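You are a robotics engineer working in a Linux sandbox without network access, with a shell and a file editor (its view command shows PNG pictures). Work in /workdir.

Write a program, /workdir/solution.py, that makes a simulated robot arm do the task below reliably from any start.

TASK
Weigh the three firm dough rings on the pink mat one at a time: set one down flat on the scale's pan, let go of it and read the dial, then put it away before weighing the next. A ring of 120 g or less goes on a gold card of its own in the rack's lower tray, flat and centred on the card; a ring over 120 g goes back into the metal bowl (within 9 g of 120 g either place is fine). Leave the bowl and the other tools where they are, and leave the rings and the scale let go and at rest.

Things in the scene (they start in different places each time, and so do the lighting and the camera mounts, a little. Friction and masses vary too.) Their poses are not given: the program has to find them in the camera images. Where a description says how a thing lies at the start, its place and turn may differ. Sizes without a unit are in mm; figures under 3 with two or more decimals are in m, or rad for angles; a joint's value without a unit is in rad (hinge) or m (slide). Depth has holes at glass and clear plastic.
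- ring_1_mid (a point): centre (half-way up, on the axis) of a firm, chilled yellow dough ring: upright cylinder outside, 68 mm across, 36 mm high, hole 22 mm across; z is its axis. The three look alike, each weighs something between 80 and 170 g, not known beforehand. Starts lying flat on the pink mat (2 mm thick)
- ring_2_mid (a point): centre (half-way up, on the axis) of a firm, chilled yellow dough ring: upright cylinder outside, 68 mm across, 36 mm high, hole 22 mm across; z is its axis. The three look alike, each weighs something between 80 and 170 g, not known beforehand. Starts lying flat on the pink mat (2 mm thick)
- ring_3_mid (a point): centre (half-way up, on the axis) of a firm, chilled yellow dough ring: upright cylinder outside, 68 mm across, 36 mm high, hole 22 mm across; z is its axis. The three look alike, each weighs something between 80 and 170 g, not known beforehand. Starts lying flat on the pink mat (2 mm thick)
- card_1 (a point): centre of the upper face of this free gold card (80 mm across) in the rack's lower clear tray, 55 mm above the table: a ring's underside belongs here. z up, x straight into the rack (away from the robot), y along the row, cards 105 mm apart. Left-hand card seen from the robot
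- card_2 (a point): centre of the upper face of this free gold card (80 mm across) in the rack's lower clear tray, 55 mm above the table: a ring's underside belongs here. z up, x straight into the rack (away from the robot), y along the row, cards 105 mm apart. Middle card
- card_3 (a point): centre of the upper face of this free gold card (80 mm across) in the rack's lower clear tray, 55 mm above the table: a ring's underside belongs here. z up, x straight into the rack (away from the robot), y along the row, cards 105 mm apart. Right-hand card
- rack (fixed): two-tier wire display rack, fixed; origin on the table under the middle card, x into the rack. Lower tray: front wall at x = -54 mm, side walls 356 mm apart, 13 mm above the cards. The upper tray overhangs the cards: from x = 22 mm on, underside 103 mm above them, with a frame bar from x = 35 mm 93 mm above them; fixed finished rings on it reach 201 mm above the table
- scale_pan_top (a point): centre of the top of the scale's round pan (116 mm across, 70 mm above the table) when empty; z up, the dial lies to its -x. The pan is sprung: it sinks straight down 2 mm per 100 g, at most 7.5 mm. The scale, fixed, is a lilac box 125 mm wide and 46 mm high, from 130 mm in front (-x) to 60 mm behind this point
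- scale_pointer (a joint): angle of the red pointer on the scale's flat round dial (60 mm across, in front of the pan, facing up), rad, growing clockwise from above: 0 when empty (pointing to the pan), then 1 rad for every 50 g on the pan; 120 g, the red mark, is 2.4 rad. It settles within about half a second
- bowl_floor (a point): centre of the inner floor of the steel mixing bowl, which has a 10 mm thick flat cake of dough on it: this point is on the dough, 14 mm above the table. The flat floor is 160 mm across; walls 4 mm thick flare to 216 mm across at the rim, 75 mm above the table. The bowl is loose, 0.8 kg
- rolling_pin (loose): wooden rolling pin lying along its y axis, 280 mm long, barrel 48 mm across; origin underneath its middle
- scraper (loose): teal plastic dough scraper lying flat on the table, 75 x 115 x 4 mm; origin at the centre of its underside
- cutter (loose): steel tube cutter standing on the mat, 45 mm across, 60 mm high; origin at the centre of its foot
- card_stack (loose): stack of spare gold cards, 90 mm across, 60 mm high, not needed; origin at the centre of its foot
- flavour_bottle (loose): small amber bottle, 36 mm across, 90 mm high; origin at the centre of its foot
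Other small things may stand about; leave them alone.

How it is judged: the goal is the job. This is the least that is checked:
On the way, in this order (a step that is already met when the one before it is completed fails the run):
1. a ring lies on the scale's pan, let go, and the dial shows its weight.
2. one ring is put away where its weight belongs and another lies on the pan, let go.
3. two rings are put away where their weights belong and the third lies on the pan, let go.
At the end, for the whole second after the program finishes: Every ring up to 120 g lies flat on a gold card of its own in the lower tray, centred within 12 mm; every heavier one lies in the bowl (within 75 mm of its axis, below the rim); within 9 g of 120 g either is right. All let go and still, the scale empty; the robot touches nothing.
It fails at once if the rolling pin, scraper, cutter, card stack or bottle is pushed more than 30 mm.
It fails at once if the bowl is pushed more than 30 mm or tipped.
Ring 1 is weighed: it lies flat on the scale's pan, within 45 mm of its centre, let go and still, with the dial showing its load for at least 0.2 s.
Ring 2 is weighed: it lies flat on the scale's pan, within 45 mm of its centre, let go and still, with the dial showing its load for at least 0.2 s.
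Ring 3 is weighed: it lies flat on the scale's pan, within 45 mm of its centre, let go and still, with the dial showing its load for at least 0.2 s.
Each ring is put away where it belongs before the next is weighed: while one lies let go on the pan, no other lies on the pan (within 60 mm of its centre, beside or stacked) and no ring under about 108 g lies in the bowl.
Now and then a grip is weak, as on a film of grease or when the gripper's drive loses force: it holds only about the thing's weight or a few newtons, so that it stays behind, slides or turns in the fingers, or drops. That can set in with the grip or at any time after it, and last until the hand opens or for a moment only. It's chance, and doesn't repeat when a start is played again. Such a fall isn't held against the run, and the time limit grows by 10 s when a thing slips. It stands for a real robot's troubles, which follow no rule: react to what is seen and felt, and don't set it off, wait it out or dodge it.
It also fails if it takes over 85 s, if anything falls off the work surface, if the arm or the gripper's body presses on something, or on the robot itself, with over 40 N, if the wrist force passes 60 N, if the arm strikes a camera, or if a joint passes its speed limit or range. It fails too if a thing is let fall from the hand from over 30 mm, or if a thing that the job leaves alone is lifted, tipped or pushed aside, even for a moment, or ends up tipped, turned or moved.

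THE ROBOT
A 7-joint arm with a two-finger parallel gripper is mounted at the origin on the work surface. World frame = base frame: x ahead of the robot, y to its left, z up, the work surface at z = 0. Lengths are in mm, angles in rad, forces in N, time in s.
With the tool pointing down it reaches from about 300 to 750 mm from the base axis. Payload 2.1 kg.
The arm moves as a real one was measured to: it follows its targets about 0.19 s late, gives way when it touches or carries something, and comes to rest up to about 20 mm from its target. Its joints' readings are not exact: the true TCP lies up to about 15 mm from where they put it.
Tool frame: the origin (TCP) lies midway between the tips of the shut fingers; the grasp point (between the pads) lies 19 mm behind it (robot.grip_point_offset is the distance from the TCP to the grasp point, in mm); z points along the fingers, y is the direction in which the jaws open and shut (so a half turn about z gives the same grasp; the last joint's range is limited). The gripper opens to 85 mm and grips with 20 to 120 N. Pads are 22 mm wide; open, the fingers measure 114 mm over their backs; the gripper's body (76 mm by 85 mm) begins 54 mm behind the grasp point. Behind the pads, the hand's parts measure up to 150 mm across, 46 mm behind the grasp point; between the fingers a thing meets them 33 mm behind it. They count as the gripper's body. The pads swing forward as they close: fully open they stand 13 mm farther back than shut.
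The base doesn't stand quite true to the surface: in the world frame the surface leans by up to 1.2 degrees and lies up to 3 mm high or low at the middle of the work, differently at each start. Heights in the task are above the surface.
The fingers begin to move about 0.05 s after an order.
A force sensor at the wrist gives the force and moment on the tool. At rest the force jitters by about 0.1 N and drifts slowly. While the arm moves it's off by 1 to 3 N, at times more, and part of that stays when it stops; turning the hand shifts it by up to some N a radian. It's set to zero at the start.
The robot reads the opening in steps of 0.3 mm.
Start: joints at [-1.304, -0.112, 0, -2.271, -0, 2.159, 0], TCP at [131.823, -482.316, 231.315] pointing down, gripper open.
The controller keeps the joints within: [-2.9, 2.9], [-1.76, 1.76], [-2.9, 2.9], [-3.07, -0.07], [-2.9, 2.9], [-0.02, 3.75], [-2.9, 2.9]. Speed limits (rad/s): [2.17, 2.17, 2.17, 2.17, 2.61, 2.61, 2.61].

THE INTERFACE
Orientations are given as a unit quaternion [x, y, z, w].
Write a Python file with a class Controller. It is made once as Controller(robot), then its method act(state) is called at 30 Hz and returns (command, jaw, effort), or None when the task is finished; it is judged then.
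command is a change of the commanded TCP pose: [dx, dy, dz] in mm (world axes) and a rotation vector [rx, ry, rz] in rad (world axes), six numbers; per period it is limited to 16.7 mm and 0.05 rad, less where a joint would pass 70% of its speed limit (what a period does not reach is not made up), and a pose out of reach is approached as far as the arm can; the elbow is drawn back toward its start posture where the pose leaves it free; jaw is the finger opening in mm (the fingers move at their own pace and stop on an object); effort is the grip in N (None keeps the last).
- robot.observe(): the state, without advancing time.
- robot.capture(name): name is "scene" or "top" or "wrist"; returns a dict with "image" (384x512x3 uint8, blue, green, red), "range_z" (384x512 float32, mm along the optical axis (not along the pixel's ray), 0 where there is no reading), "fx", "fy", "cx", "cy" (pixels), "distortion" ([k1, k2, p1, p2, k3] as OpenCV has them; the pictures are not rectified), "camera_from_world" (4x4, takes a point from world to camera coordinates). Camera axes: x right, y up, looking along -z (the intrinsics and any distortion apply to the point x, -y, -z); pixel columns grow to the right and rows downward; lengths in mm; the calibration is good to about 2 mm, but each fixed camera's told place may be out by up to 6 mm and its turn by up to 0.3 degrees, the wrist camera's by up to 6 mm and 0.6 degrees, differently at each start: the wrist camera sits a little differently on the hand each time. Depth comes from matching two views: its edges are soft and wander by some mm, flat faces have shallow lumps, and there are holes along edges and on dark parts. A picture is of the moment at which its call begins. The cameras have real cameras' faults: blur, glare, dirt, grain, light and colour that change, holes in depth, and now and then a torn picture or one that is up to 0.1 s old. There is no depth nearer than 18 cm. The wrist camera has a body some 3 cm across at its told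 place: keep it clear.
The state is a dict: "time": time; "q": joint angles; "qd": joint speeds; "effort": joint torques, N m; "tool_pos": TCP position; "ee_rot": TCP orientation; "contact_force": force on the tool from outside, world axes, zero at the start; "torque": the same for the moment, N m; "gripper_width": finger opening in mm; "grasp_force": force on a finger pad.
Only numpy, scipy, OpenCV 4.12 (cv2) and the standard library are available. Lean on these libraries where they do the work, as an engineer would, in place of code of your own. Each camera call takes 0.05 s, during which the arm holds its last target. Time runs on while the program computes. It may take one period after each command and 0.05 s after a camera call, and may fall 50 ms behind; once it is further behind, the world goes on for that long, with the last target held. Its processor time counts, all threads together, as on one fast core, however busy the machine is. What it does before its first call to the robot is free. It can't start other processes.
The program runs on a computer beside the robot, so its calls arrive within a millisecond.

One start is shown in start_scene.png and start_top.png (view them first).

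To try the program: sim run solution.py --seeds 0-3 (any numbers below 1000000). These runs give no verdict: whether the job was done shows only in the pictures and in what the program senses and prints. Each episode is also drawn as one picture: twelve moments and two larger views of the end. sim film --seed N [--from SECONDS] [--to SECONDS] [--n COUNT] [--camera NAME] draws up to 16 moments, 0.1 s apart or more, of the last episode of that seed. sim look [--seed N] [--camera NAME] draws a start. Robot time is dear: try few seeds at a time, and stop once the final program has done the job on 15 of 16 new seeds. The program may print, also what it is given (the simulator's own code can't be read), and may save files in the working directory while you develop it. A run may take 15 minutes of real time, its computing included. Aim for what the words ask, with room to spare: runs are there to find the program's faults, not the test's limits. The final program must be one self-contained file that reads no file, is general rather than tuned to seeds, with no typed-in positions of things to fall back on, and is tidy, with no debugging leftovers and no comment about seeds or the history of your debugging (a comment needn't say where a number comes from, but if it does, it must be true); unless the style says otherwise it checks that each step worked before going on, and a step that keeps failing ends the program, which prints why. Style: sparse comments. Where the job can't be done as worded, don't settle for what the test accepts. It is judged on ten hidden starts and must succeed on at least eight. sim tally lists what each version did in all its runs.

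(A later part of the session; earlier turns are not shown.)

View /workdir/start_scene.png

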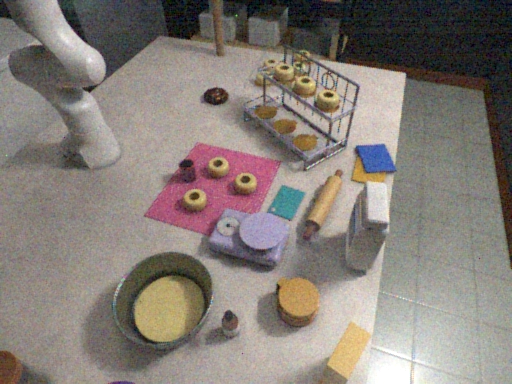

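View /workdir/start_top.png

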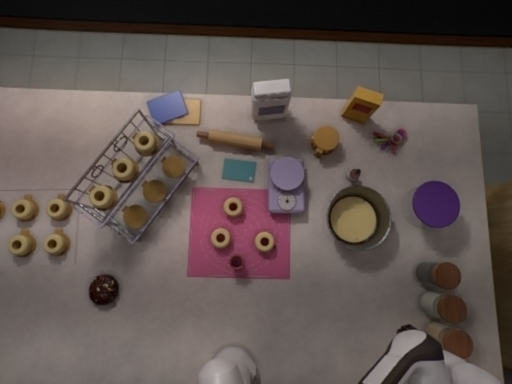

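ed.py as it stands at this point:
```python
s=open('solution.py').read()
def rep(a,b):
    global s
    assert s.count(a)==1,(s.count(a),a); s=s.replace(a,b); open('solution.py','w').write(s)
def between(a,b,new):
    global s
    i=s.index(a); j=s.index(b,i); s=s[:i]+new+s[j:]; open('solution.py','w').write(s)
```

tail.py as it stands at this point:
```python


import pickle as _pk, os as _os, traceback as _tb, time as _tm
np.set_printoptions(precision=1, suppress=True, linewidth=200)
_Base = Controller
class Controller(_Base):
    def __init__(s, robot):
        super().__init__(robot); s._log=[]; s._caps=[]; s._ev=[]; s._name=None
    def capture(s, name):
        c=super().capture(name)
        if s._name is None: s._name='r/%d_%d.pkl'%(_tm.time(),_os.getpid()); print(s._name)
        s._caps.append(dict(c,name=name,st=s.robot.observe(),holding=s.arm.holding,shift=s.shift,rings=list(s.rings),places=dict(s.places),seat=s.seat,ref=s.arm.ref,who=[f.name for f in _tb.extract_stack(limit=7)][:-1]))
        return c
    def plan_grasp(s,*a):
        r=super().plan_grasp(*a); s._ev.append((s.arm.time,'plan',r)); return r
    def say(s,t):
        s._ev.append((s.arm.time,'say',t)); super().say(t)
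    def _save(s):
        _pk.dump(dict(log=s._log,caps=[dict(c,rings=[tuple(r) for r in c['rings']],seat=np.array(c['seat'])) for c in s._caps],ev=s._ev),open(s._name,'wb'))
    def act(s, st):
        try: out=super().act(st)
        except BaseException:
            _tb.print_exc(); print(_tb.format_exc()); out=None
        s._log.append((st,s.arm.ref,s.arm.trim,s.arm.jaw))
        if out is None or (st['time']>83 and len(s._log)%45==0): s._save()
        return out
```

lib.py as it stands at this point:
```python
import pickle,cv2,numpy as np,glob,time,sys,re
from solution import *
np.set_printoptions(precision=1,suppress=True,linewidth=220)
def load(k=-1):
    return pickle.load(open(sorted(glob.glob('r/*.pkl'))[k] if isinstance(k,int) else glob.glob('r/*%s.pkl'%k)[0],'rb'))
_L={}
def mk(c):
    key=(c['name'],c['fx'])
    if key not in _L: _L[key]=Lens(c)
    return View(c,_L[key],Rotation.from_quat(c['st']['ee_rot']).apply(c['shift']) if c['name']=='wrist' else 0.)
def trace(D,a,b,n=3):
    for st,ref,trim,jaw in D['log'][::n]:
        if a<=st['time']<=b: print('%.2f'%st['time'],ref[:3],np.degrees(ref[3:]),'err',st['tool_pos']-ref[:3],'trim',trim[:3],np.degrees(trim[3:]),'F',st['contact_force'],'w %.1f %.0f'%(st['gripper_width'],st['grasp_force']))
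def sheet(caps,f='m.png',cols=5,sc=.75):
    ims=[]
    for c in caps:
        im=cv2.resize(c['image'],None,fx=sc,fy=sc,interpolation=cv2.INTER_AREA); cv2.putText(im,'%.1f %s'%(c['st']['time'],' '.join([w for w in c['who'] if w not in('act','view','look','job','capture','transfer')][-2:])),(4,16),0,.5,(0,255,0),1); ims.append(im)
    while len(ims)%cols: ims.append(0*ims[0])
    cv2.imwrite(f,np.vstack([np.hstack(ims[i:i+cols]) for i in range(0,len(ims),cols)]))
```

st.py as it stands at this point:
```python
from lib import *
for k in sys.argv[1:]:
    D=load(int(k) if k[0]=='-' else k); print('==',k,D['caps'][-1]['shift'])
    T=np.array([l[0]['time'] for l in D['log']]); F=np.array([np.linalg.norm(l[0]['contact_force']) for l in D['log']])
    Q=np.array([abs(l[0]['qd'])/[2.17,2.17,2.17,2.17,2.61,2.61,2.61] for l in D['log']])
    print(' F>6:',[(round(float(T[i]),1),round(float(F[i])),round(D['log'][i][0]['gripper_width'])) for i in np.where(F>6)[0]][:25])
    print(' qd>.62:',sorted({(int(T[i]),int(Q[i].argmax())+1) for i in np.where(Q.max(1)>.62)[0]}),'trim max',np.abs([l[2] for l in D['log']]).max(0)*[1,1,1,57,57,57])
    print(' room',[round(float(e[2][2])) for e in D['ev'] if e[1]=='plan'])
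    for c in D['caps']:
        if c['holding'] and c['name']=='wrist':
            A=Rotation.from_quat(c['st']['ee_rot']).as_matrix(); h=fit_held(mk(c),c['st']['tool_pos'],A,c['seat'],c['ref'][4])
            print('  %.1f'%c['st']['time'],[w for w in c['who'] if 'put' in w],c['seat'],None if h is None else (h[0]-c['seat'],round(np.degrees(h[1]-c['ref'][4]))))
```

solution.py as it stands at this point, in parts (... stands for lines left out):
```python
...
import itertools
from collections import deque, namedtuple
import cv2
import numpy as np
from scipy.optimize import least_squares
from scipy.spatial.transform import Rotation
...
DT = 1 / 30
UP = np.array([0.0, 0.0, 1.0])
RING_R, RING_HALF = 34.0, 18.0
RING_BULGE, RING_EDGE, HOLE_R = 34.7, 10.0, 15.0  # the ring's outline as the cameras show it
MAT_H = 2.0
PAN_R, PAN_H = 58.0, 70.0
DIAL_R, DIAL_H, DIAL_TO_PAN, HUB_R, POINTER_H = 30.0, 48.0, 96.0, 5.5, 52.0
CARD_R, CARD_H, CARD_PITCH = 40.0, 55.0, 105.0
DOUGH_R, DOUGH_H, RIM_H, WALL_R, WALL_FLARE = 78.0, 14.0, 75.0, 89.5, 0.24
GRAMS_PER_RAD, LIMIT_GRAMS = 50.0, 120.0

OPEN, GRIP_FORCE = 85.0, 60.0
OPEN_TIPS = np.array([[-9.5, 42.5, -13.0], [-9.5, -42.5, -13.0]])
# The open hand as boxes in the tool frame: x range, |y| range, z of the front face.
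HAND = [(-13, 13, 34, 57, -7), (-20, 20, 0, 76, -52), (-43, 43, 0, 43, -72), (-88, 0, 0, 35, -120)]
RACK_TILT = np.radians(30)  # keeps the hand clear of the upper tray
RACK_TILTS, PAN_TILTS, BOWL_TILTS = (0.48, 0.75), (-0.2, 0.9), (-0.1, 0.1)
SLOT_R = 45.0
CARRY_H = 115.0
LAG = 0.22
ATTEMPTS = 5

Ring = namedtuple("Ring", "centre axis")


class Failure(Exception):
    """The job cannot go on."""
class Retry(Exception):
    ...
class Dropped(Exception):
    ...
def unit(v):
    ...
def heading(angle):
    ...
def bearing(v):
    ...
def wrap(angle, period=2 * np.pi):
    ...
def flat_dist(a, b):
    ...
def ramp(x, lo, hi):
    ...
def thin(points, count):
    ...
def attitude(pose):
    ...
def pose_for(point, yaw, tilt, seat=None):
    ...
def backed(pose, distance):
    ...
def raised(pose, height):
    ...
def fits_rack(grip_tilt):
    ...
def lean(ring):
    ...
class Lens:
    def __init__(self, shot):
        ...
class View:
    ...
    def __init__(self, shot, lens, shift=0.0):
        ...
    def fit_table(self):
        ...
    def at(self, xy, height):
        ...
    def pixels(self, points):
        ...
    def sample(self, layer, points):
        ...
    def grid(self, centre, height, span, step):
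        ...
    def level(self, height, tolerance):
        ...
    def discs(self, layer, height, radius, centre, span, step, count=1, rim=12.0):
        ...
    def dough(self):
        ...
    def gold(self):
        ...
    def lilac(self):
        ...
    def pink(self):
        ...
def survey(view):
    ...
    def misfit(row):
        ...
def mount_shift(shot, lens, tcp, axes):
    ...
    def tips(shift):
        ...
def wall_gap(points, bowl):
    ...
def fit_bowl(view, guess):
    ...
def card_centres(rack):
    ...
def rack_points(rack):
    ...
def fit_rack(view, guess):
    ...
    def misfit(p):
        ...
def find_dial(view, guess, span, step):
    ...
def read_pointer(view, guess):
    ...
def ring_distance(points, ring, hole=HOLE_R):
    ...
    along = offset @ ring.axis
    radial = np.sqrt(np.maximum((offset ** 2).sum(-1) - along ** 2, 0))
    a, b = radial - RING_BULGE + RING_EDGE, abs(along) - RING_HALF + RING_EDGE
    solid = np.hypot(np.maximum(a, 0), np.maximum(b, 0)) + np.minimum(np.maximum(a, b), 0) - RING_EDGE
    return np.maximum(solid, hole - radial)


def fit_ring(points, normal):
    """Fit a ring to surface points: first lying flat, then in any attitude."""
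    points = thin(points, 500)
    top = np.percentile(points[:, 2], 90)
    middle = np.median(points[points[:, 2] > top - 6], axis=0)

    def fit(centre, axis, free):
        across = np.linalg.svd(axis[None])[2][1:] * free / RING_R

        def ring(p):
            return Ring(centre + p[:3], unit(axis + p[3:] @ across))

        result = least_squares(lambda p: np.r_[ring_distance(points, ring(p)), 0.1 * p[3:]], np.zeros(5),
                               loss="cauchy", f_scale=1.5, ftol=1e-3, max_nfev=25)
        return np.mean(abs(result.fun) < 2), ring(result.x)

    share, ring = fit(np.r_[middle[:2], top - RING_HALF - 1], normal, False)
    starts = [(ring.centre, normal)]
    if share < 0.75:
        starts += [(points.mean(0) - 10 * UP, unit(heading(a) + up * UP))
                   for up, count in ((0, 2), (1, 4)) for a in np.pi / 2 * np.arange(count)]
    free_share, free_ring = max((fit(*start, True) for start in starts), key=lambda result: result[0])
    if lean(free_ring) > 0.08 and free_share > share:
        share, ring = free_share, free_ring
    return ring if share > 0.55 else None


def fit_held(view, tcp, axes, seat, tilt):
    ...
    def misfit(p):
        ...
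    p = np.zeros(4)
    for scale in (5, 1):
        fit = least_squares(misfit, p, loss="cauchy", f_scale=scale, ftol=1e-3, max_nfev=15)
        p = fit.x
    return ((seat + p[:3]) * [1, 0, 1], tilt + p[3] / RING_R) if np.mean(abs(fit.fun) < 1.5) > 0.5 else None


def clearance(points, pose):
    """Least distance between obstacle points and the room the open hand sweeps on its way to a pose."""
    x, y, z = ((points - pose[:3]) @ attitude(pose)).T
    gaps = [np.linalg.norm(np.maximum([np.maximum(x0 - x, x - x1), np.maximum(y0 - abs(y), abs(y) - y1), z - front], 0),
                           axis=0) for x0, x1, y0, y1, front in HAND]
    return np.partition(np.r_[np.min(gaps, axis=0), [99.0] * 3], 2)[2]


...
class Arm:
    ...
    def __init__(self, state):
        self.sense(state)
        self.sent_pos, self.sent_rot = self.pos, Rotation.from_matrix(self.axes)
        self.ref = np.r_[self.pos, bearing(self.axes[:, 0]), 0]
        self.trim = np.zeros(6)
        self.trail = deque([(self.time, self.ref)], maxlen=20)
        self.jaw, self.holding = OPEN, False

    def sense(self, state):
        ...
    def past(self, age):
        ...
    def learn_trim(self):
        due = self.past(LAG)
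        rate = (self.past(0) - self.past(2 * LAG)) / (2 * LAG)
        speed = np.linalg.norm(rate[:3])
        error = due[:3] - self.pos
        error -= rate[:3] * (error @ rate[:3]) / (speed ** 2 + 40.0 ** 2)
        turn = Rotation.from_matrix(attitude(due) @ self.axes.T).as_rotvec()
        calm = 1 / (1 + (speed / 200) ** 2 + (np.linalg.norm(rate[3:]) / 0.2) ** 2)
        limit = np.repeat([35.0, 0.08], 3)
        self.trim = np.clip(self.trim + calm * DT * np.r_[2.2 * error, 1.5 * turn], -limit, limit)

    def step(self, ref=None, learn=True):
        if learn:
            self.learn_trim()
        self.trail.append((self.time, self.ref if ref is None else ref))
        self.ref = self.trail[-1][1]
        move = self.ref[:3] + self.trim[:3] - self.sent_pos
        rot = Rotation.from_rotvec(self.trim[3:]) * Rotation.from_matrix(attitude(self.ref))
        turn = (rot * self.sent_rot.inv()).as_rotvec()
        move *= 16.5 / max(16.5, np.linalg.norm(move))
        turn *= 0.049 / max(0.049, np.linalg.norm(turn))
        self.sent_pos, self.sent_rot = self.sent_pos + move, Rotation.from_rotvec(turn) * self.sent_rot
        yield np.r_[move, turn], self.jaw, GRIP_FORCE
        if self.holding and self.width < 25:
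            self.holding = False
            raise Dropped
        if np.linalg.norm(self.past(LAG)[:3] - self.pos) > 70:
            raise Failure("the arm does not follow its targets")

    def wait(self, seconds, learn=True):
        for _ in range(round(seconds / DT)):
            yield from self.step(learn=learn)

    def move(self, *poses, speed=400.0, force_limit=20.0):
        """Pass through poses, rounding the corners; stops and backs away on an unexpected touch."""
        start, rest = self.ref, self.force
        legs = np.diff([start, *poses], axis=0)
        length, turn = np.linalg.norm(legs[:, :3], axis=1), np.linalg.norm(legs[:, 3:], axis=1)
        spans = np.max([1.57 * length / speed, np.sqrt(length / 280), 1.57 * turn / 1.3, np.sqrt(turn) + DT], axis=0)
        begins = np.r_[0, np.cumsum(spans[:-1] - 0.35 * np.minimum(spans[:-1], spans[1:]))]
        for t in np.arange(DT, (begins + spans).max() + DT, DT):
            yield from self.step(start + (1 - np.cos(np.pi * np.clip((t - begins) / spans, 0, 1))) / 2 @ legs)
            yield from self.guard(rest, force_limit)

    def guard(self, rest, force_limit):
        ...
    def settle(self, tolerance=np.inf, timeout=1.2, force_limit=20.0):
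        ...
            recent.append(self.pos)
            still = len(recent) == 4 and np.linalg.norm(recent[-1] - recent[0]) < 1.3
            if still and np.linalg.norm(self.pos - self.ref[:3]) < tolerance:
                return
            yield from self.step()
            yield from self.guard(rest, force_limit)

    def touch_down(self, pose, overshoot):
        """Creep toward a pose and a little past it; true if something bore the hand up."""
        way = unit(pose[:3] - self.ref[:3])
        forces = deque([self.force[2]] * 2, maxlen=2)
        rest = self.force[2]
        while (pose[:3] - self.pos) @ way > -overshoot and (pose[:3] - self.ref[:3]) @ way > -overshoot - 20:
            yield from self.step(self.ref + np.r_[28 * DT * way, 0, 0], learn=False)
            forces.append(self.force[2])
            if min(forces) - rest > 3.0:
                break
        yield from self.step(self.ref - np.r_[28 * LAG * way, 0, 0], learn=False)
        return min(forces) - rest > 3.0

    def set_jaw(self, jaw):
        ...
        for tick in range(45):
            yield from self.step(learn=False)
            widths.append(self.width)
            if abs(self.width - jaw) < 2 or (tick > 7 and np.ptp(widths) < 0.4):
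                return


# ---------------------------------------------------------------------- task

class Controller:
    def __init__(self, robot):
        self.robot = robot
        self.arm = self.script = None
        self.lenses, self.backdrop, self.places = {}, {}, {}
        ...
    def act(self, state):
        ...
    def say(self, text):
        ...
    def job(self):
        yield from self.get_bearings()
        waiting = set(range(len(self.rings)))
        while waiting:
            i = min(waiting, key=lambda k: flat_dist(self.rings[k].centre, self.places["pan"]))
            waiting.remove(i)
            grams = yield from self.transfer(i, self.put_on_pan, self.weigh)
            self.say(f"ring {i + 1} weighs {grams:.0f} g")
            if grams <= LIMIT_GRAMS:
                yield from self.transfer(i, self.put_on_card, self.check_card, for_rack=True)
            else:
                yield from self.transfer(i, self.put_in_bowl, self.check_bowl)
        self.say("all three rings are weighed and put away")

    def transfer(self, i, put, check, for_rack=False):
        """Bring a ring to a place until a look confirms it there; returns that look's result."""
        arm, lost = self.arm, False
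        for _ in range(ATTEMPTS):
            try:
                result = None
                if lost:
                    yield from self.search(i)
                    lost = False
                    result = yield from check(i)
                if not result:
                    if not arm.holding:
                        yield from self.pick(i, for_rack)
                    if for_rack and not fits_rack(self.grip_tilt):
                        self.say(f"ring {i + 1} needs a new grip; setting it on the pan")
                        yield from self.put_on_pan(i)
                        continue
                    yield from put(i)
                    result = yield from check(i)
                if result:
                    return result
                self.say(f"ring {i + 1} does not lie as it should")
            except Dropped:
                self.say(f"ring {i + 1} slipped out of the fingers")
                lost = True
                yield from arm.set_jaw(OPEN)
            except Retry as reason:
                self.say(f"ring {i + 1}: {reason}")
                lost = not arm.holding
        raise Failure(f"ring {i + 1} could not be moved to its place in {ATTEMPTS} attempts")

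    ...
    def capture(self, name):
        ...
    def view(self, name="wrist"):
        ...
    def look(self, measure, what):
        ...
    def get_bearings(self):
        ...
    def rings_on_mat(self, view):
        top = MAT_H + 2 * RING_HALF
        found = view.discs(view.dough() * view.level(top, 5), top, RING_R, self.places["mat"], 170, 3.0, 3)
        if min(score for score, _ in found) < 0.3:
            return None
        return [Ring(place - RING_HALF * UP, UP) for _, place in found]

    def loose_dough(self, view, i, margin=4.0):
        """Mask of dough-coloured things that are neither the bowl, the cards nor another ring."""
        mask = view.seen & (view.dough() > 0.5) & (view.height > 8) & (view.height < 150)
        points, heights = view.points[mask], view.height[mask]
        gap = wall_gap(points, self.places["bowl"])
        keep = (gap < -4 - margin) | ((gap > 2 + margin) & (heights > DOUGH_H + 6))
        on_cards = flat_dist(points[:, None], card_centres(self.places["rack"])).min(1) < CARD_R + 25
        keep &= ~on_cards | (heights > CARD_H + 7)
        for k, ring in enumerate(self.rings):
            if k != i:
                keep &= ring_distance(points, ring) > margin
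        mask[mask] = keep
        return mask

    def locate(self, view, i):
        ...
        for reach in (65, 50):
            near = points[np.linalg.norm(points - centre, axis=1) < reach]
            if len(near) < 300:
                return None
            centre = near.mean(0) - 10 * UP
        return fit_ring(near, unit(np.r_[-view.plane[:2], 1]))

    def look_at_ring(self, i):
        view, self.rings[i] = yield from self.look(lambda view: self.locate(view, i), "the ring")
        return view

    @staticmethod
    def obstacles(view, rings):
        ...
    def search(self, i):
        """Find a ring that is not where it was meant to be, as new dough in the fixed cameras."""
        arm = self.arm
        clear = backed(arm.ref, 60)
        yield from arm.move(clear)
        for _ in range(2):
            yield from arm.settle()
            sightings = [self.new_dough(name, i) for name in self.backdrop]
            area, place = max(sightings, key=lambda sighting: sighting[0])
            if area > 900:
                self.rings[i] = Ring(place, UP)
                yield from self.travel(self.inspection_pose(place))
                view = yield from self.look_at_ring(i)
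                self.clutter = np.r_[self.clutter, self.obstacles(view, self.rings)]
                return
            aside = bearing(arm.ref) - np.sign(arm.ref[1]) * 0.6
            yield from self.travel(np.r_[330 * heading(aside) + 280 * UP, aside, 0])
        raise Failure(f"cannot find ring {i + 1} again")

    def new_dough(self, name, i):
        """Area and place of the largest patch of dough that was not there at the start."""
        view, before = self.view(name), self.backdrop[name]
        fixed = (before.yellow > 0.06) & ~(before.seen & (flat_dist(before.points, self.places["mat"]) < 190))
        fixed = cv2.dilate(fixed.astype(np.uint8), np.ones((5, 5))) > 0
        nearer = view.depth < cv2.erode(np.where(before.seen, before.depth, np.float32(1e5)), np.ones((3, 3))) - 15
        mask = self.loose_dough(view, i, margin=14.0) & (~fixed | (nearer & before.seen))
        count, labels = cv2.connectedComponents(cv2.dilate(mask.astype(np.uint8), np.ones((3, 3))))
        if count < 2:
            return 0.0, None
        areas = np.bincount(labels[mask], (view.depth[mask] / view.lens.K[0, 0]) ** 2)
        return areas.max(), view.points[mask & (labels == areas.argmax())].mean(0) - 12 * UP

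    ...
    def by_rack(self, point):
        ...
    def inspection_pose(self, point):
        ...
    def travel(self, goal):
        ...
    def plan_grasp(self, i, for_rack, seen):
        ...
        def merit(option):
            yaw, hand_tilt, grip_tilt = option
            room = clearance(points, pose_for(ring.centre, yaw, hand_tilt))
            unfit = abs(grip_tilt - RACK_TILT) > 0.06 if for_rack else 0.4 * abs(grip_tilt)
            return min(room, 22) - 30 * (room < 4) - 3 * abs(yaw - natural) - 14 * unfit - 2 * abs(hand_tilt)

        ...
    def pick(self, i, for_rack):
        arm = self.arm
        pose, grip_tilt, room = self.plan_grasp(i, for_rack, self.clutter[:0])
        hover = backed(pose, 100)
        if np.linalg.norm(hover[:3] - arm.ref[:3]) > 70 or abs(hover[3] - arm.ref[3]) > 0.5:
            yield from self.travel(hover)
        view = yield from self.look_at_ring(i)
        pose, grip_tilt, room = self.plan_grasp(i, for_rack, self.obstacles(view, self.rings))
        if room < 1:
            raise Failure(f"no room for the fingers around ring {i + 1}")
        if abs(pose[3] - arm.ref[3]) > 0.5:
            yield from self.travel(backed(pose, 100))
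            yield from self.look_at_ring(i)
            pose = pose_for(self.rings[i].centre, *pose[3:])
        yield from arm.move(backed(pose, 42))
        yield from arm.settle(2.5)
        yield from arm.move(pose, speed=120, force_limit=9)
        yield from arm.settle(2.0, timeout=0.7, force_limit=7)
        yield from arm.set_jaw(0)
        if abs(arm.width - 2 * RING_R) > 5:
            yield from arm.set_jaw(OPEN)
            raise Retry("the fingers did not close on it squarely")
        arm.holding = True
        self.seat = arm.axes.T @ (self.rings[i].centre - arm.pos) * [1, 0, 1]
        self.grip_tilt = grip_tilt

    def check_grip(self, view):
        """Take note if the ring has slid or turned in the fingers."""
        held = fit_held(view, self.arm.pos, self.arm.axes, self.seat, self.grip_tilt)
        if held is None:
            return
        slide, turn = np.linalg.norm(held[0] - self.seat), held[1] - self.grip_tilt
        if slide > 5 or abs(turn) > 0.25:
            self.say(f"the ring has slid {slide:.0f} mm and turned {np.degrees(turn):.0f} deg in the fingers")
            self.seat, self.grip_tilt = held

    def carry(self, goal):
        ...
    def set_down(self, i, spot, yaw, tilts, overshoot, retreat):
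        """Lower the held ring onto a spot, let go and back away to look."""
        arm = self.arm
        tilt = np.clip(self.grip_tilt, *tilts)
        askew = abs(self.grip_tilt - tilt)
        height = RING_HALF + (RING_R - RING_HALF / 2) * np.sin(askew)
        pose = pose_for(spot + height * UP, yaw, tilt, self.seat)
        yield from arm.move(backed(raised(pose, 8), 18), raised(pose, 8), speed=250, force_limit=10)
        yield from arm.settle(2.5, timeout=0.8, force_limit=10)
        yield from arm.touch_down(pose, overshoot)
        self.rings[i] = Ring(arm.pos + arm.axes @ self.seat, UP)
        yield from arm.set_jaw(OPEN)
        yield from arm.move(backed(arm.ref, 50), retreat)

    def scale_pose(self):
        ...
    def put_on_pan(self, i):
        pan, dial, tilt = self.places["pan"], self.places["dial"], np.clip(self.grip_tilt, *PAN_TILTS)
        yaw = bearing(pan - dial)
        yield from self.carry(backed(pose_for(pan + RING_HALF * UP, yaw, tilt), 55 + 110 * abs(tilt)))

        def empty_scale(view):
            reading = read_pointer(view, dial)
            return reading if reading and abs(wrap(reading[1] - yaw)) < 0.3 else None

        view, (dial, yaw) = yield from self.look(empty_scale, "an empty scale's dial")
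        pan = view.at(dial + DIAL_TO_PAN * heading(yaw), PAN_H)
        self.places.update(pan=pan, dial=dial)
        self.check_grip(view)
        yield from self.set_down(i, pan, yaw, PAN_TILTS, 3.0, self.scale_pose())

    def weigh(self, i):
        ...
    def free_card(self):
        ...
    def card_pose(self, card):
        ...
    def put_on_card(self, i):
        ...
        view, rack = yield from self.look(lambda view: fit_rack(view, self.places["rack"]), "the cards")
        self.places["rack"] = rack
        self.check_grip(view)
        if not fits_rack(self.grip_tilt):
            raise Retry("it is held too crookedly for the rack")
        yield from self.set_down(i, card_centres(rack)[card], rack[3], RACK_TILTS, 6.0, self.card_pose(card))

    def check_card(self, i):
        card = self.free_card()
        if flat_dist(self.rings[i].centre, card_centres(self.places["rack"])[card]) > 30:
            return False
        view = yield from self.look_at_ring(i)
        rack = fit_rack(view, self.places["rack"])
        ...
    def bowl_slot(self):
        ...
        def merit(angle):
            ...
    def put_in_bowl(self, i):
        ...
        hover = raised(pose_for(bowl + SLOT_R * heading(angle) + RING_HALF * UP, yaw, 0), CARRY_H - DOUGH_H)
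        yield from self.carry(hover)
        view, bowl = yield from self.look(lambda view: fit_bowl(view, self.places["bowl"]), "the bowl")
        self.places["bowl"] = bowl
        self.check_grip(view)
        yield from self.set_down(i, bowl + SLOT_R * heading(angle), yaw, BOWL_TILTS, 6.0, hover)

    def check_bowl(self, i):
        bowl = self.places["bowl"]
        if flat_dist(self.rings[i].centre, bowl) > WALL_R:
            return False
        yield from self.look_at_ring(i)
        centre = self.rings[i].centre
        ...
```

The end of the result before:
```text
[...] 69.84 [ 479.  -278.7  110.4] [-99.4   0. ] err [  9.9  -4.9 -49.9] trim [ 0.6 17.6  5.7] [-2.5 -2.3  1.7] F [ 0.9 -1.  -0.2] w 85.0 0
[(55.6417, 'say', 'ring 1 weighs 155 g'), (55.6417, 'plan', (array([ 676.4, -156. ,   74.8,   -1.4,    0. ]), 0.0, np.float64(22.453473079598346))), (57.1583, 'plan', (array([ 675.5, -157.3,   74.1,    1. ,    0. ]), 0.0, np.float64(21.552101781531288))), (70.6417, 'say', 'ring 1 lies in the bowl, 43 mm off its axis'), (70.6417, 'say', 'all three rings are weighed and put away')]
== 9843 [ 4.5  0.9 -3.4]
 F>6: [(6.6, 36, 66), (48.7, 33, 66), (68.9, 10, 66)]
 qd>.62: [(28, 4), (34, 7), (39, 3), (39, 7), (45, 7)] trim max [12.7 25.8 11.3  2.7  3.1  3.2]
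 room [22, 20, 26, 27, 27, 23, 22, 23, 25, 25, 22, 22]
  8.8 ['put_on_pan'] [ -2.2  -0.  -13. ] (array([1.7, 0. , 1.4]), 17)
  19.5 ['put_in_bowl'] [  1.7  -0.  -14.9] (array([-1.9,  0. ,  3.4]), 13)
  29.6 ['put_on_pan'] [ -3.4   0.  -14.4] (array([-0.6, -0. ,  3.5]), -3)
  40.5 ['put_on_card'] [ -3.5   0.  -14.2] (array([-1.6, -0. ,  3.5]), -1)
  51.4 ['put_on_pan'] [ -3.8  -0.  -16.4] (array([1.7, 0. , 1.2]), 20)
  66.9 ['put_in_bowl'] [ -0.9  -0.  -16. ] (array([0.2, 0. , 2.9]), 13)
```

```bash
cd /workdir; rm r/*9840.pkl; python3 - <<'E'
from ed import *
between('def fit_ring','def clearance','''def fit_ring(points, guess, normal):
    """Fit a ring to surface points: first lying flat, then, if that fits badly, in any attitude."""
    points = thin(points, 500)
    top = np.percentile(points[:, 2], 90)
    middle = np.median(points[points[:, 2] > top - 6], axis=0)

    def fit(centre, axis, free):
        across = np.linalg.svd(axis[None])[2][1:] * free / RING_R

        def ring(p):
            return Ring(centre + p[:3], unit(axis + p[3:] @ across))

        p = np.zeros(5)
        for scale in (5, 1.5):
            result = least_squares(lambda p: np.r_[ring_distance(points, ring(p)), 0.1 * p[3:]], p,
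                                   loss="cauchy", f_scale=scale, ftol=1e-3, max_nfev=15)
            p = result.x
        return np.mean(abs(result.fun) < 2), ring(p)

    def best(starts, free):
        return max((fit(*start, free) for start in starts), key=lambda result: result[0])

    share, ring = best([(np.r_[xy[:2], top - RING_HALF - 1], normal) for xy in (middle, guess)], False)
    starts = [(ring.centre, normal)]
    if share < 0.7:
        starts += [(points.mean(0) - 10 * UP, unit(heading(angle) + rise * UP))
                   for rise, count in ((0, 4), (1, 4)) for angle in np.pi / 4 * (1 + rise) * np.arange(count)]
    free_share, free_ring = best(starts, True)
    if lean(free_ring) > 0.08 and free_share > share + 0.05:
        share, ring = free_share, free_ring
    return ring if share > 0.55 else None


def fit_held(view, tcp, axes, seat, tilt):
    """Seat and tilt of the ring in the fingers. It is too near for depth, so its outline gives
    its place and the edge of its hole its tilt."""
    mask = cv2.morphologyEx(((view.yellow > 0.1) & ~view.seen).astype(np.uint8), cv2.MORPH_OPEN, np.ones((9, 9)))
    outlines = cv2.findContours(mask, cv2.RETR_EXTERNAL, cv2.CHAIN_APPROX_NONE)[0]
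    outline = max(outlines, key=cv2.contourArea, default=None)
    if outline is None or cv2.contourArea(outline) < 4000:
        return None
    u, v = thin(outline[:, 0], 100).astype(int).T
    rays = view.lens.rays[v, u] @ view.axes.T @ axes
    rays /= np.linalg.norm(rays, axis=1, keepdims=True)
    eye = axes.T @ (view.eye - tcp)
    turns = np.linspace(0, 2 * np.pi, 48, endpoint=False)

    def misfit(slide, tilt):
        ring = Ring(seat + slide, np.array([np.sin(tilt), 0, -np.cos(tilt)]))
        reach = (rays @ (ring.centre - eye))[:, None] + np.arange(-30, 31, 3)
        return np.r_[ring_distance(eye + reach[..., None] * rays[:, None], ring, -99).min(1) + 1.5, 0.15 * slide]

    def hole_edge(centre, tilt):
        spokes = np.c_[np.cos(turns) * np.cos(tilt), np.sin(turns), np.cos(turns) * np.sin(tilt)]
        face = centre + RING_HALF * np.array([np.sin(tilt), 0, -np.cos(tilt)])
        circles = face + (HOLE_R + np.array([-2.0, 2.0]))[:, None, None] * spokes
        inner, outer = np.log(view.sample(view.bright, tcp + circles @ axes.T) + 0.05)
        return np.minimum(abs(outer - inner), 0.3).mean()

    slide, tilts = np.zeros(3), tilt + np.radians(np.arange(-60, 61, 3))
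    for scale in (5, 1.5, 1):
        fit = least_squares(misfit, slide, args=(tilt,), loss="cauchy", f_scale=scale, ftol=1e-3, max_nfev=15)
        slide = fit.x
        tilt = max(tilts, key=lambda t: hole_edge(seat + slide, t))
    if np.mean(abs(fit.fun) < 1.5) < 0.5 or hole_edge(seat + slide, tilt) < 0.1:
        return None
    return (seat + slide) * [1, 0, 1], tilt


''')
between('    def loose_dough','    def look_at_ring','''    def loose(self, view, mask, i, margin):
        """The part of a mask that is neither the table, the bowl, the cards nor another ring."""
        mask = mask & view.seen & (view.height > 8) & (view.height < 150)
        points, heights = view.points[mask], view.height[mask]
        gap = wall_gap(points, self.places["bowl"])
        keep = (gap < -4 - margin) | ((gap > 2 + margin) & (heights > DOUGH_H + 6))
        on_cards = flat_dist(points[:, None], card_centres(self.places["rack"])).min(1) < CARD_R + 25
        keep &= ~on_cards | (heights > CARD_H + 7)
        for k, ring in enumerate(self.rings):
            if k != i:
                keep &= ring_distance(points, ring) > margin
        mask[mask] = keep
        return mask

    def locate(self, view, i):
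        guess = centre = self.rings[i].centre
        around = cv2.inRange(view.points, guess - 90, guess + 90) > 0
        mask = self.loose(view, around & (view.yellow > 0), i, 4.0)
        points, surely = view.points[mask], view.dough()[mask] > 0.5
        for reach in (65, 55):
            near = surely & (np.linalg.norm(points - centre, axis=1) < reach)
            if near.sum() < 200:
                return None
            centre = points[near].mean(0) - 10 * UP
        near = np.linalg.norm(points - centre, axis=1) < np.where(surely, 55, 48)
        return fit_ring(points[near], guess, unit(np.r_[-view.plane[:2], 1]))

''')
rep("self.loose_dough(view, i, margin=14.0)","self.loose(view, view.dough() > 0.5, i, 14.0)")
# motion
rep("LAG = 0.22\n","LAG = 0.2\n# The arm lags more along its reach than across it; this lead (s) evens that out. Axes: out, across, up.\nLEAD = np.array([[0.06, 0, -0.04], [0, 0, 0], [-0.025, 0, 0.015]])\nSTICTION = np.array([3.0, 0.5, 1.5])\n")
rep("        self.trim = np.zeros(6)\n","        self.trim, self.slack, self.velocity = np.zeros(6), np.zeros(3), np.zeros(3)\n")
rep("limit = np.repeat([35.0, 0.08], 3)","limit = np.repeat([60.0, 0.2], 3)")
rep('''        self.trail.append((self.time, self.ref if ref is None else ref))
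        self.ref = self.trail[-1][1]
        move = self.ref[:3] + self.trim[:3] - self.sent_pos
''','''        ref = self.ref if ref is None else ref
        frame = Rotation.from_rotvec(bearing(ref) * UP).as_matrix()
        advance = np.clip((ref - self.ref)[:3] @ frame, -15, 15)
        self.velocity += 0.6 * (advance / DT - self.velocity)
        self.slack = np.clip(self.slack + 0.6 * advance, -STICTION, STICTION)
        self.ref = ref
        self.trail.append((self.time, ref))
        move = ref[:3] + self.trim[:3] + frame @ (LEAD @ self.velocity + self.slack) - self.sent_pos
''')
rep("np.r_[2.2 * error, 1.5 * turn]","np.r_[2.0 * error, 1.5 * turn]")
rep("speed=400.0","speed=370.0")
rep('''        spans = np.max([1.57 * length / speed, np.sqrt(length / 280), 1.57 * turn / 1.3, np.sqrt(turn) + DT], axis=0)
''','''        twist = abs(legs[:, 3] - np.diff([bearing(pose) for pose in (start, *poses)]))
        spans = DT + np.max([1.57 * length / speed, np.sqrt(length / 280), 1.25 * turn, 1.3 * np.sqrt(abs(legs[:, 4])),
                             1.15 * twist + 0.4 * length / speed], axis=0)
''')
between('    def touch_down','# ---------------------------------------------------------------------- task','''    def touch_down(self, level, overshoot):
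        """Creep down until something bears the hand up, or to a little below the expected level."""
        rest = self.force[2]
        forces = deque([rest] * 2, maxlen=2)
        while self.pos[2] > level - overshoot and self.ref[2] > level - overshoot - 20 and min(forces) < rest + 3:
            speed = 26 + 4 * max(0, self.ref[2] - level - 4)
            yield from self.step(raised(self.ref, -speed * DT), learn=False)
            forces.append(self.force[2])
        yield from self.step(raised(self.ref, 3), learn=False)

    def open(self):
        self.jaw, self.holding = OPEN, False
        for _ in range(45):
            yield from self.step(learn=False)
            if self.width > OPEN - 3:
                return

    def close(self):
        """Shut gently on a ring; true if the fingers hold one across its middle."""
        for self.jaw in [*np.linspace(2 * RING_R + 8, 2 * RING_R - 8, 9), 0, 0, 0, 0]:
            yield from self.step(learn=False)
        self.holding = abs(self.width - 2 * RING_R) < 5
        return self.holding


''')
rep('''        yield from arm.set_jaw(0)
        if abs(arm.width - 2 * RING_R) > 5:
            yield from arm.set_jaw(OPEN)
            raise Retry("the fingers did not close on it squarely")
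        arm.holding = True
''','''        if not (yield from arm.close()):
            yield from arm.open()
            raise Retry("the fingers did not close on it squarely")
''')
import ed
ed.s=ed.s.replace("arm.set_jaw(OPEN)","arm.open()")
rep('''        yield from arm.move(backed(raised(pose, 8), 18), raised(pose, 8), speed=250, force_limit=10)
        yield from arm.settle(2.5, timeout=0.8, force_limit=10)
        yield from arm.touch_down(pose, overshoot)
''','''        above = raised(pose, 18)
        yield from arm.move(backed(above, 15), above, speed=250, force_limit=10)
        yield from arm.settle(2.5, timeout=0.8, force_limit=10)
        yield from arm.touch_down(pose[2], overshoot)
''')
rep("RACK_TILT = np.radians(30)","RACK_TILT = np.radians(33)")
rep("(0.48, 0.75)","(0.55, 0.8)")
rep("if slide > 5 or abs(turn) > 0.25:","if slide > 6.5 or abs(turn) > 0.25:")
rep('''            return min(room, 22) - 30 * (room < 4) - 3 * abs(yaw - natural) - 14 * unfit - 2 * abs(hand_tilt)
''','''            turning = 2 * abs(yaw - natural) + 1.5 * abs(yaw - self.arm.ref[3]) + 2 * abs(hand_tilt)
            return np.interp(room, [0, 4, 12, 22], [-60, 0, 12, 15]) - turning - 14 * unfit
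''')
rep("        hover = backed(pose, 100)\n","        hover = backed(pose, 100) if room > 4 else self.inspection_pose(self.rings[i].centre)\n")
rep("pose_for(pan + RING_HALF * UP, yaw, tilt), 55 + 110 * abs(tilt)))","pose_for(pan - 10 * heading(yaw) + RING_HALF * UP, yaw, tilt), 58 + 110 * abs(tilt)))")
E
python3 - <<'E'
s=open('tail.py').read()
s=s.replace("s._caps.append(dict(c,name","s._caps.append(dict(c,image=cv2.imencode('.jpg',c['image'],[cv2.IMWRITE_JPEG_QUALITY,100,cv2.IMWRITE_JPEG_SAMPLING_FACTOR,cv2.IMWRITE_JPEG_SAMPLING_FACTOR_444])[1],range_z=(np.minimum(c['range_z'],3000)*20).astype(np.uint16),name")
s=s.replace("seat=s.seat,","seat=s.seat,gt=s.grip_tilt,").replace("st['time']>83 and len(s._log)%45==0","st['time']>84 and len(s._log)%150==0")
s=s.replace("        _pk.dump(dict(log=s._log,caps=[dict(c,rings=[tuple(r) for r in c['rings']],seat=np.array(c['seat'])) for c in s._caps]","        _pk.dump(dict(log=s._log,caps=[dict(c,rings=[tuple(r) for r in c['rings']],seat=np.array(c['seat'])) for c in s._caps[:85]]")
open('tail.py','w').write(s)
s=open('lib.py').read()
s=s.replace("    return pickle.load(","    D=pickle.load(").replace("_L={}","""    for c in D['caps']:
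        if c['range_z'].dtype==np.uint16: c['range_z']=c['range_z'].astype(np.float32)/20; c['image']=cv2.imdecode(c['image'],1)
    return D
_L={}""")
open('lib.py','w').write(s)
E
python3 st.py 8006 9838 9839 9843 | grep put_
cat > t2.py <<'E'
from lib import *
for key in sys.argv[1:]:
    D=load(key); C=Controller(None); print(key)
    for c in D['caps']:
        if 'look_at_ring' not in c['who']: continue
        v=mk(c); C.places=c['places']; C.rings=[Ring(*r) for r in c['rings']]
        tcp=c['st']['tool_pos']+Rotation.from_quat(c['st']['ee_rot']).apply([0,0,90]); i=int(np.argmin([flat_dist(r.centre,tcp) for r in C.rings]))
        t=time.process_time(); r=C.locate(v,i); t=time.process_time()-t
        ex=''
        if r and 'weigh' in c['who']:
            ex=r.centre-v.discs(v.level(67,6)*v.lilac()+(v.height>75),67,58,r.centre,20,1.)[0][1]
        print('  %.1f'%c['st']['time'],[w for w in c['who'] if w in('pick','weigh','check_card','check_bowl','search')],None if r is None else (r.centre-C.rings[i].centre,round(np.degrees(lean(r)))),'%.2fs'%t,ex)
E
python3 t2.py 8006 9839 9843
```

```text
  8.9 ['put_on_pan'] [ -1.7   0.  -13.5] (array([-0.9, -0. ,  2.6]), -9)
  18.6 ['put_on_card'] [ -1.9   0.  -13. ] (array([-0.7, -0. ,  5.3]), -39)
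  29.9 ['put_on_pan'] [ -3.6  -0.  -16.2] (array([-1.5,  0. ,  0.5]), -9)
  38.5 ['put_in_bowl'] [ -2.8   0.  -18.6] (array([-2.9,  0. ,  1.7]), 0)
  50.0 ['put_on_pan'] [ -3.7  -0.  -16.5] (array([-1. ,  0. ,  0.2]), -9)
  59.4 ['put_in_bowl'] [ -3.    0.  -18.6] (array([-3.1,  0. ,  0.3]), 0)
  8.9 ['put_on_pan'] [ -1.3   0.  -13.7] (array([ 0.2, -0. ,  2.5]), -9)
  18.3 ['put_in_bowl'] [ -1.3   0.  -17.6] (array([-4.5,  0. ,  2. ]), -9)
  28.8 ['put_on_pan'] [ -3.9  -0.  -16.2] (array([1.3, 0. , 3. ]), -12)
  38.6 ['put_in_bowl'] [ -1.2   0.  -17.5] (array([-4.2,  0. ,  0.9]), -6)
  50.8 ['put_on_pan'] [ -0.8   0.  -12.9] (array([ 2.5, -0. ,  3.4]), -12)
  59.9 ['put_in_bowl'] [ -0.9   0.  -17.1] (array([-3. ,  0. ,  0.7]), -9)
  9.2 ['put_on_pan'] [ -1.9  -0.  -13.5] (array([1. , 0. , 3.4]), -9)
  18.2 ['put_in_bowl'] [ -2.8  -0.  -18.6] (array([-3.6,  0. ,  1.6]), 0)
  29.0 ['put_on_pan'] [ -4.2   0.  -15.8] (array([ 0.7, -0. ,  3.3]), -9)
  38.4 ['put_in_bowl'] [ -2.9  -0.  -18.6] (array([-3. ,  0. ,  1.2]), -9)
  50.4 ['put_on_pan'] [ -3.9  -0.  -16.1] (array([0.8, 0. , 2.8]), -9)
  59.9 ['put_on_card'] [ -1.9   0.  -13. ] None
  62.7 ['put_on_card'] [ -1.9   0.  -13. ] (array([-1.2, -0. ,  1.5]), -6)
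  8.8 ['put_on_pan'] [ -2.2  -0.  -13. ] (array([1., 0., 3.]), -3)
  19.5 ['put_in_bowl'] [  1.7  -0.  -14.9] (array([-3. ,  0. ,  3.9]), 3)
  29.6 ['put_on_pan'] [ -3.4   0.  -14.4] (array([-0.9, -0. ,  2.4]), 0)
  40.5 ['put_on_card'] [ -3.5   0.  -14.2] (array([-2.5, -0. ,  1.3]), -3)
  51.4 ['put_on_pan'] [ -3.8  -0.  -16.4] (array([1. , 0. , 3.1]), 0)
  66.9 ['put_in_bowl'] [ -0.9  -0.  -16. ] (array([-0.8,  0. ,  3.5]), 3)
8006
  4.6 ['pick'] (array([ 4.5,  1.7, -2.5]), 1) 0.02s 
  12.4 ['weigh'] (array([ 1.4, -1.2,  1.5]), 1) 0.02s [ 7.   1.  18.9]
  12.9 ['pick'] (array([-0.2, -0.1,  0. ]), 1) 0.02s 
  22.6 ['check_card'] (array([ 1.4, -2.9, -0.8]), 1) 0.02s 
  24.5 ['pick'] (array([ 0.4, -1.9, -1.2]), 1) 0.02s 
  33.4 ['weigh'] (array([ 1.1, -1.4,  1.1]), 1) 0.02s [ 8.  -2.  17.9]
  33.9 ['pick'] (array([0.1, 0.1, 0.1]), 1) 0.02s 
  42.3 ['check_bowl'] (array([-0.9, -0.8, -3.2]), 3) 0.02s 
  44.5 ['pick'] (array([4.6, 7.6, 0.4]), 1) 0.02s 
  53.5 ['weigh'] (array([ 1.5, -1.4,  1.6]), 1) 0.02s [ 9.   0.  18.5]
  54.1 ['pick'] (array([-0. ,  0.1, -0. ]), 1) 0.02s 
  63.1 ['check_bowl'] (array([ 0.4, -1.2, -1.9]), 1) 0.02s 
9839
  4.7 ['pick'] (array([ 2.1,  0.5, -1.7]), 2) 0.02s 
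  12.7 ['weigh'] (array([ 1.8, -1.1,  0.8]), 1) 0.02s [ 9.  2. 18.]
  13.2 ['pick'] (array([ 0.2,  0.2, -0. ]), 1) 0.02s 
  21.9 ['check_bowl'] (array([-0.4, -0.4, -1.7]), 1) 0.03s 
  23.7 ['pick'] (array([ 6.1,  2.7, -1.5]), 2) 0.02s 
  32.4 ['weigh'] (array([ 1.3, -1. ,  1.4]), 1) 0.02s [ 9.   1.  18.4]
  32.9 ['pick'] (array([ 0.1,  0.1, -0.1]), 1) 0.02s 
  42.1 ['check_bowl'] (array([ 1.5, -1. , -1.4]), 1) 0.02s 
  44.7 ['pick'] (array([2.6, 6.8, 0.6]), 2) 0.02s 
  53.9 ['weigh'] (array([ 1.7, -1.2,  1.6]), 1) 0.02s [ 9.   0.  18.7]
  54.4 ['pick'] (array([ 0.1,  0. , -0. ]), 1) 0.02s 
  66.7 ['check_card'] (array([ 0. , -2.3, -1.4]), 1) 0.02s 
  66.9 ['check_card'] (array([-0. , -2.1, -1.4]), 1) 0.02s 
  67.7 ['check_card'] (array([-0. , -2.6, -1.6]), 1) 0.02s 
9843
  4.6 ['pick'] (array([ 5.3,  4.3, -2.5]), 1) 0.02s 
  12.8 ['weigh'] (array([ 0.1, -3.3, -2.1]), 1) 0.02s [ 3.  -2.  17.8]
  14.4 ['pick'] (array([ 0. , -0.6, -0.5]), 1) 0.02s 
  23.2 ['check_bowl'] (array([ 1.5, -1.8,  2.2]), 1) 0.03s 
  24.9 ['pick'] (array([ 2.3, -3.5, -2.5]), 1) 0.02s 
  33.1 ['weigh'] (array([ 0.2, -0.9,  1.3]), 1) 0.02s [ 9.  -1.  18.2]
  34.7 ['pick'] (array([0.5, 5.2, 0.4]), 1) 0.02s 
  44.5 ['check_card'] (array([-0. , -2.9, -3.3]), 1) 0.02s 
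  45.9 ['pick'] (array([ 1.8,  7.6, -0.3]), 1) 0.02s 
  55.2 ['weigh'] (array([-0.1, -3. , -5.1]), 1) 0.02s [ 4.   0.  17.3]
  57.2 ['pick'] (array([-0.7, -1.2, -0.7]), 1) 0.02s 
  60.3 ['pick'] (array([0.3, 2.1, 0.2]), 1) 0.02s 
  70.7 ['check_bowl'] (array([ 0.6, -3.1, -2. ]), 1) 0.03s
```

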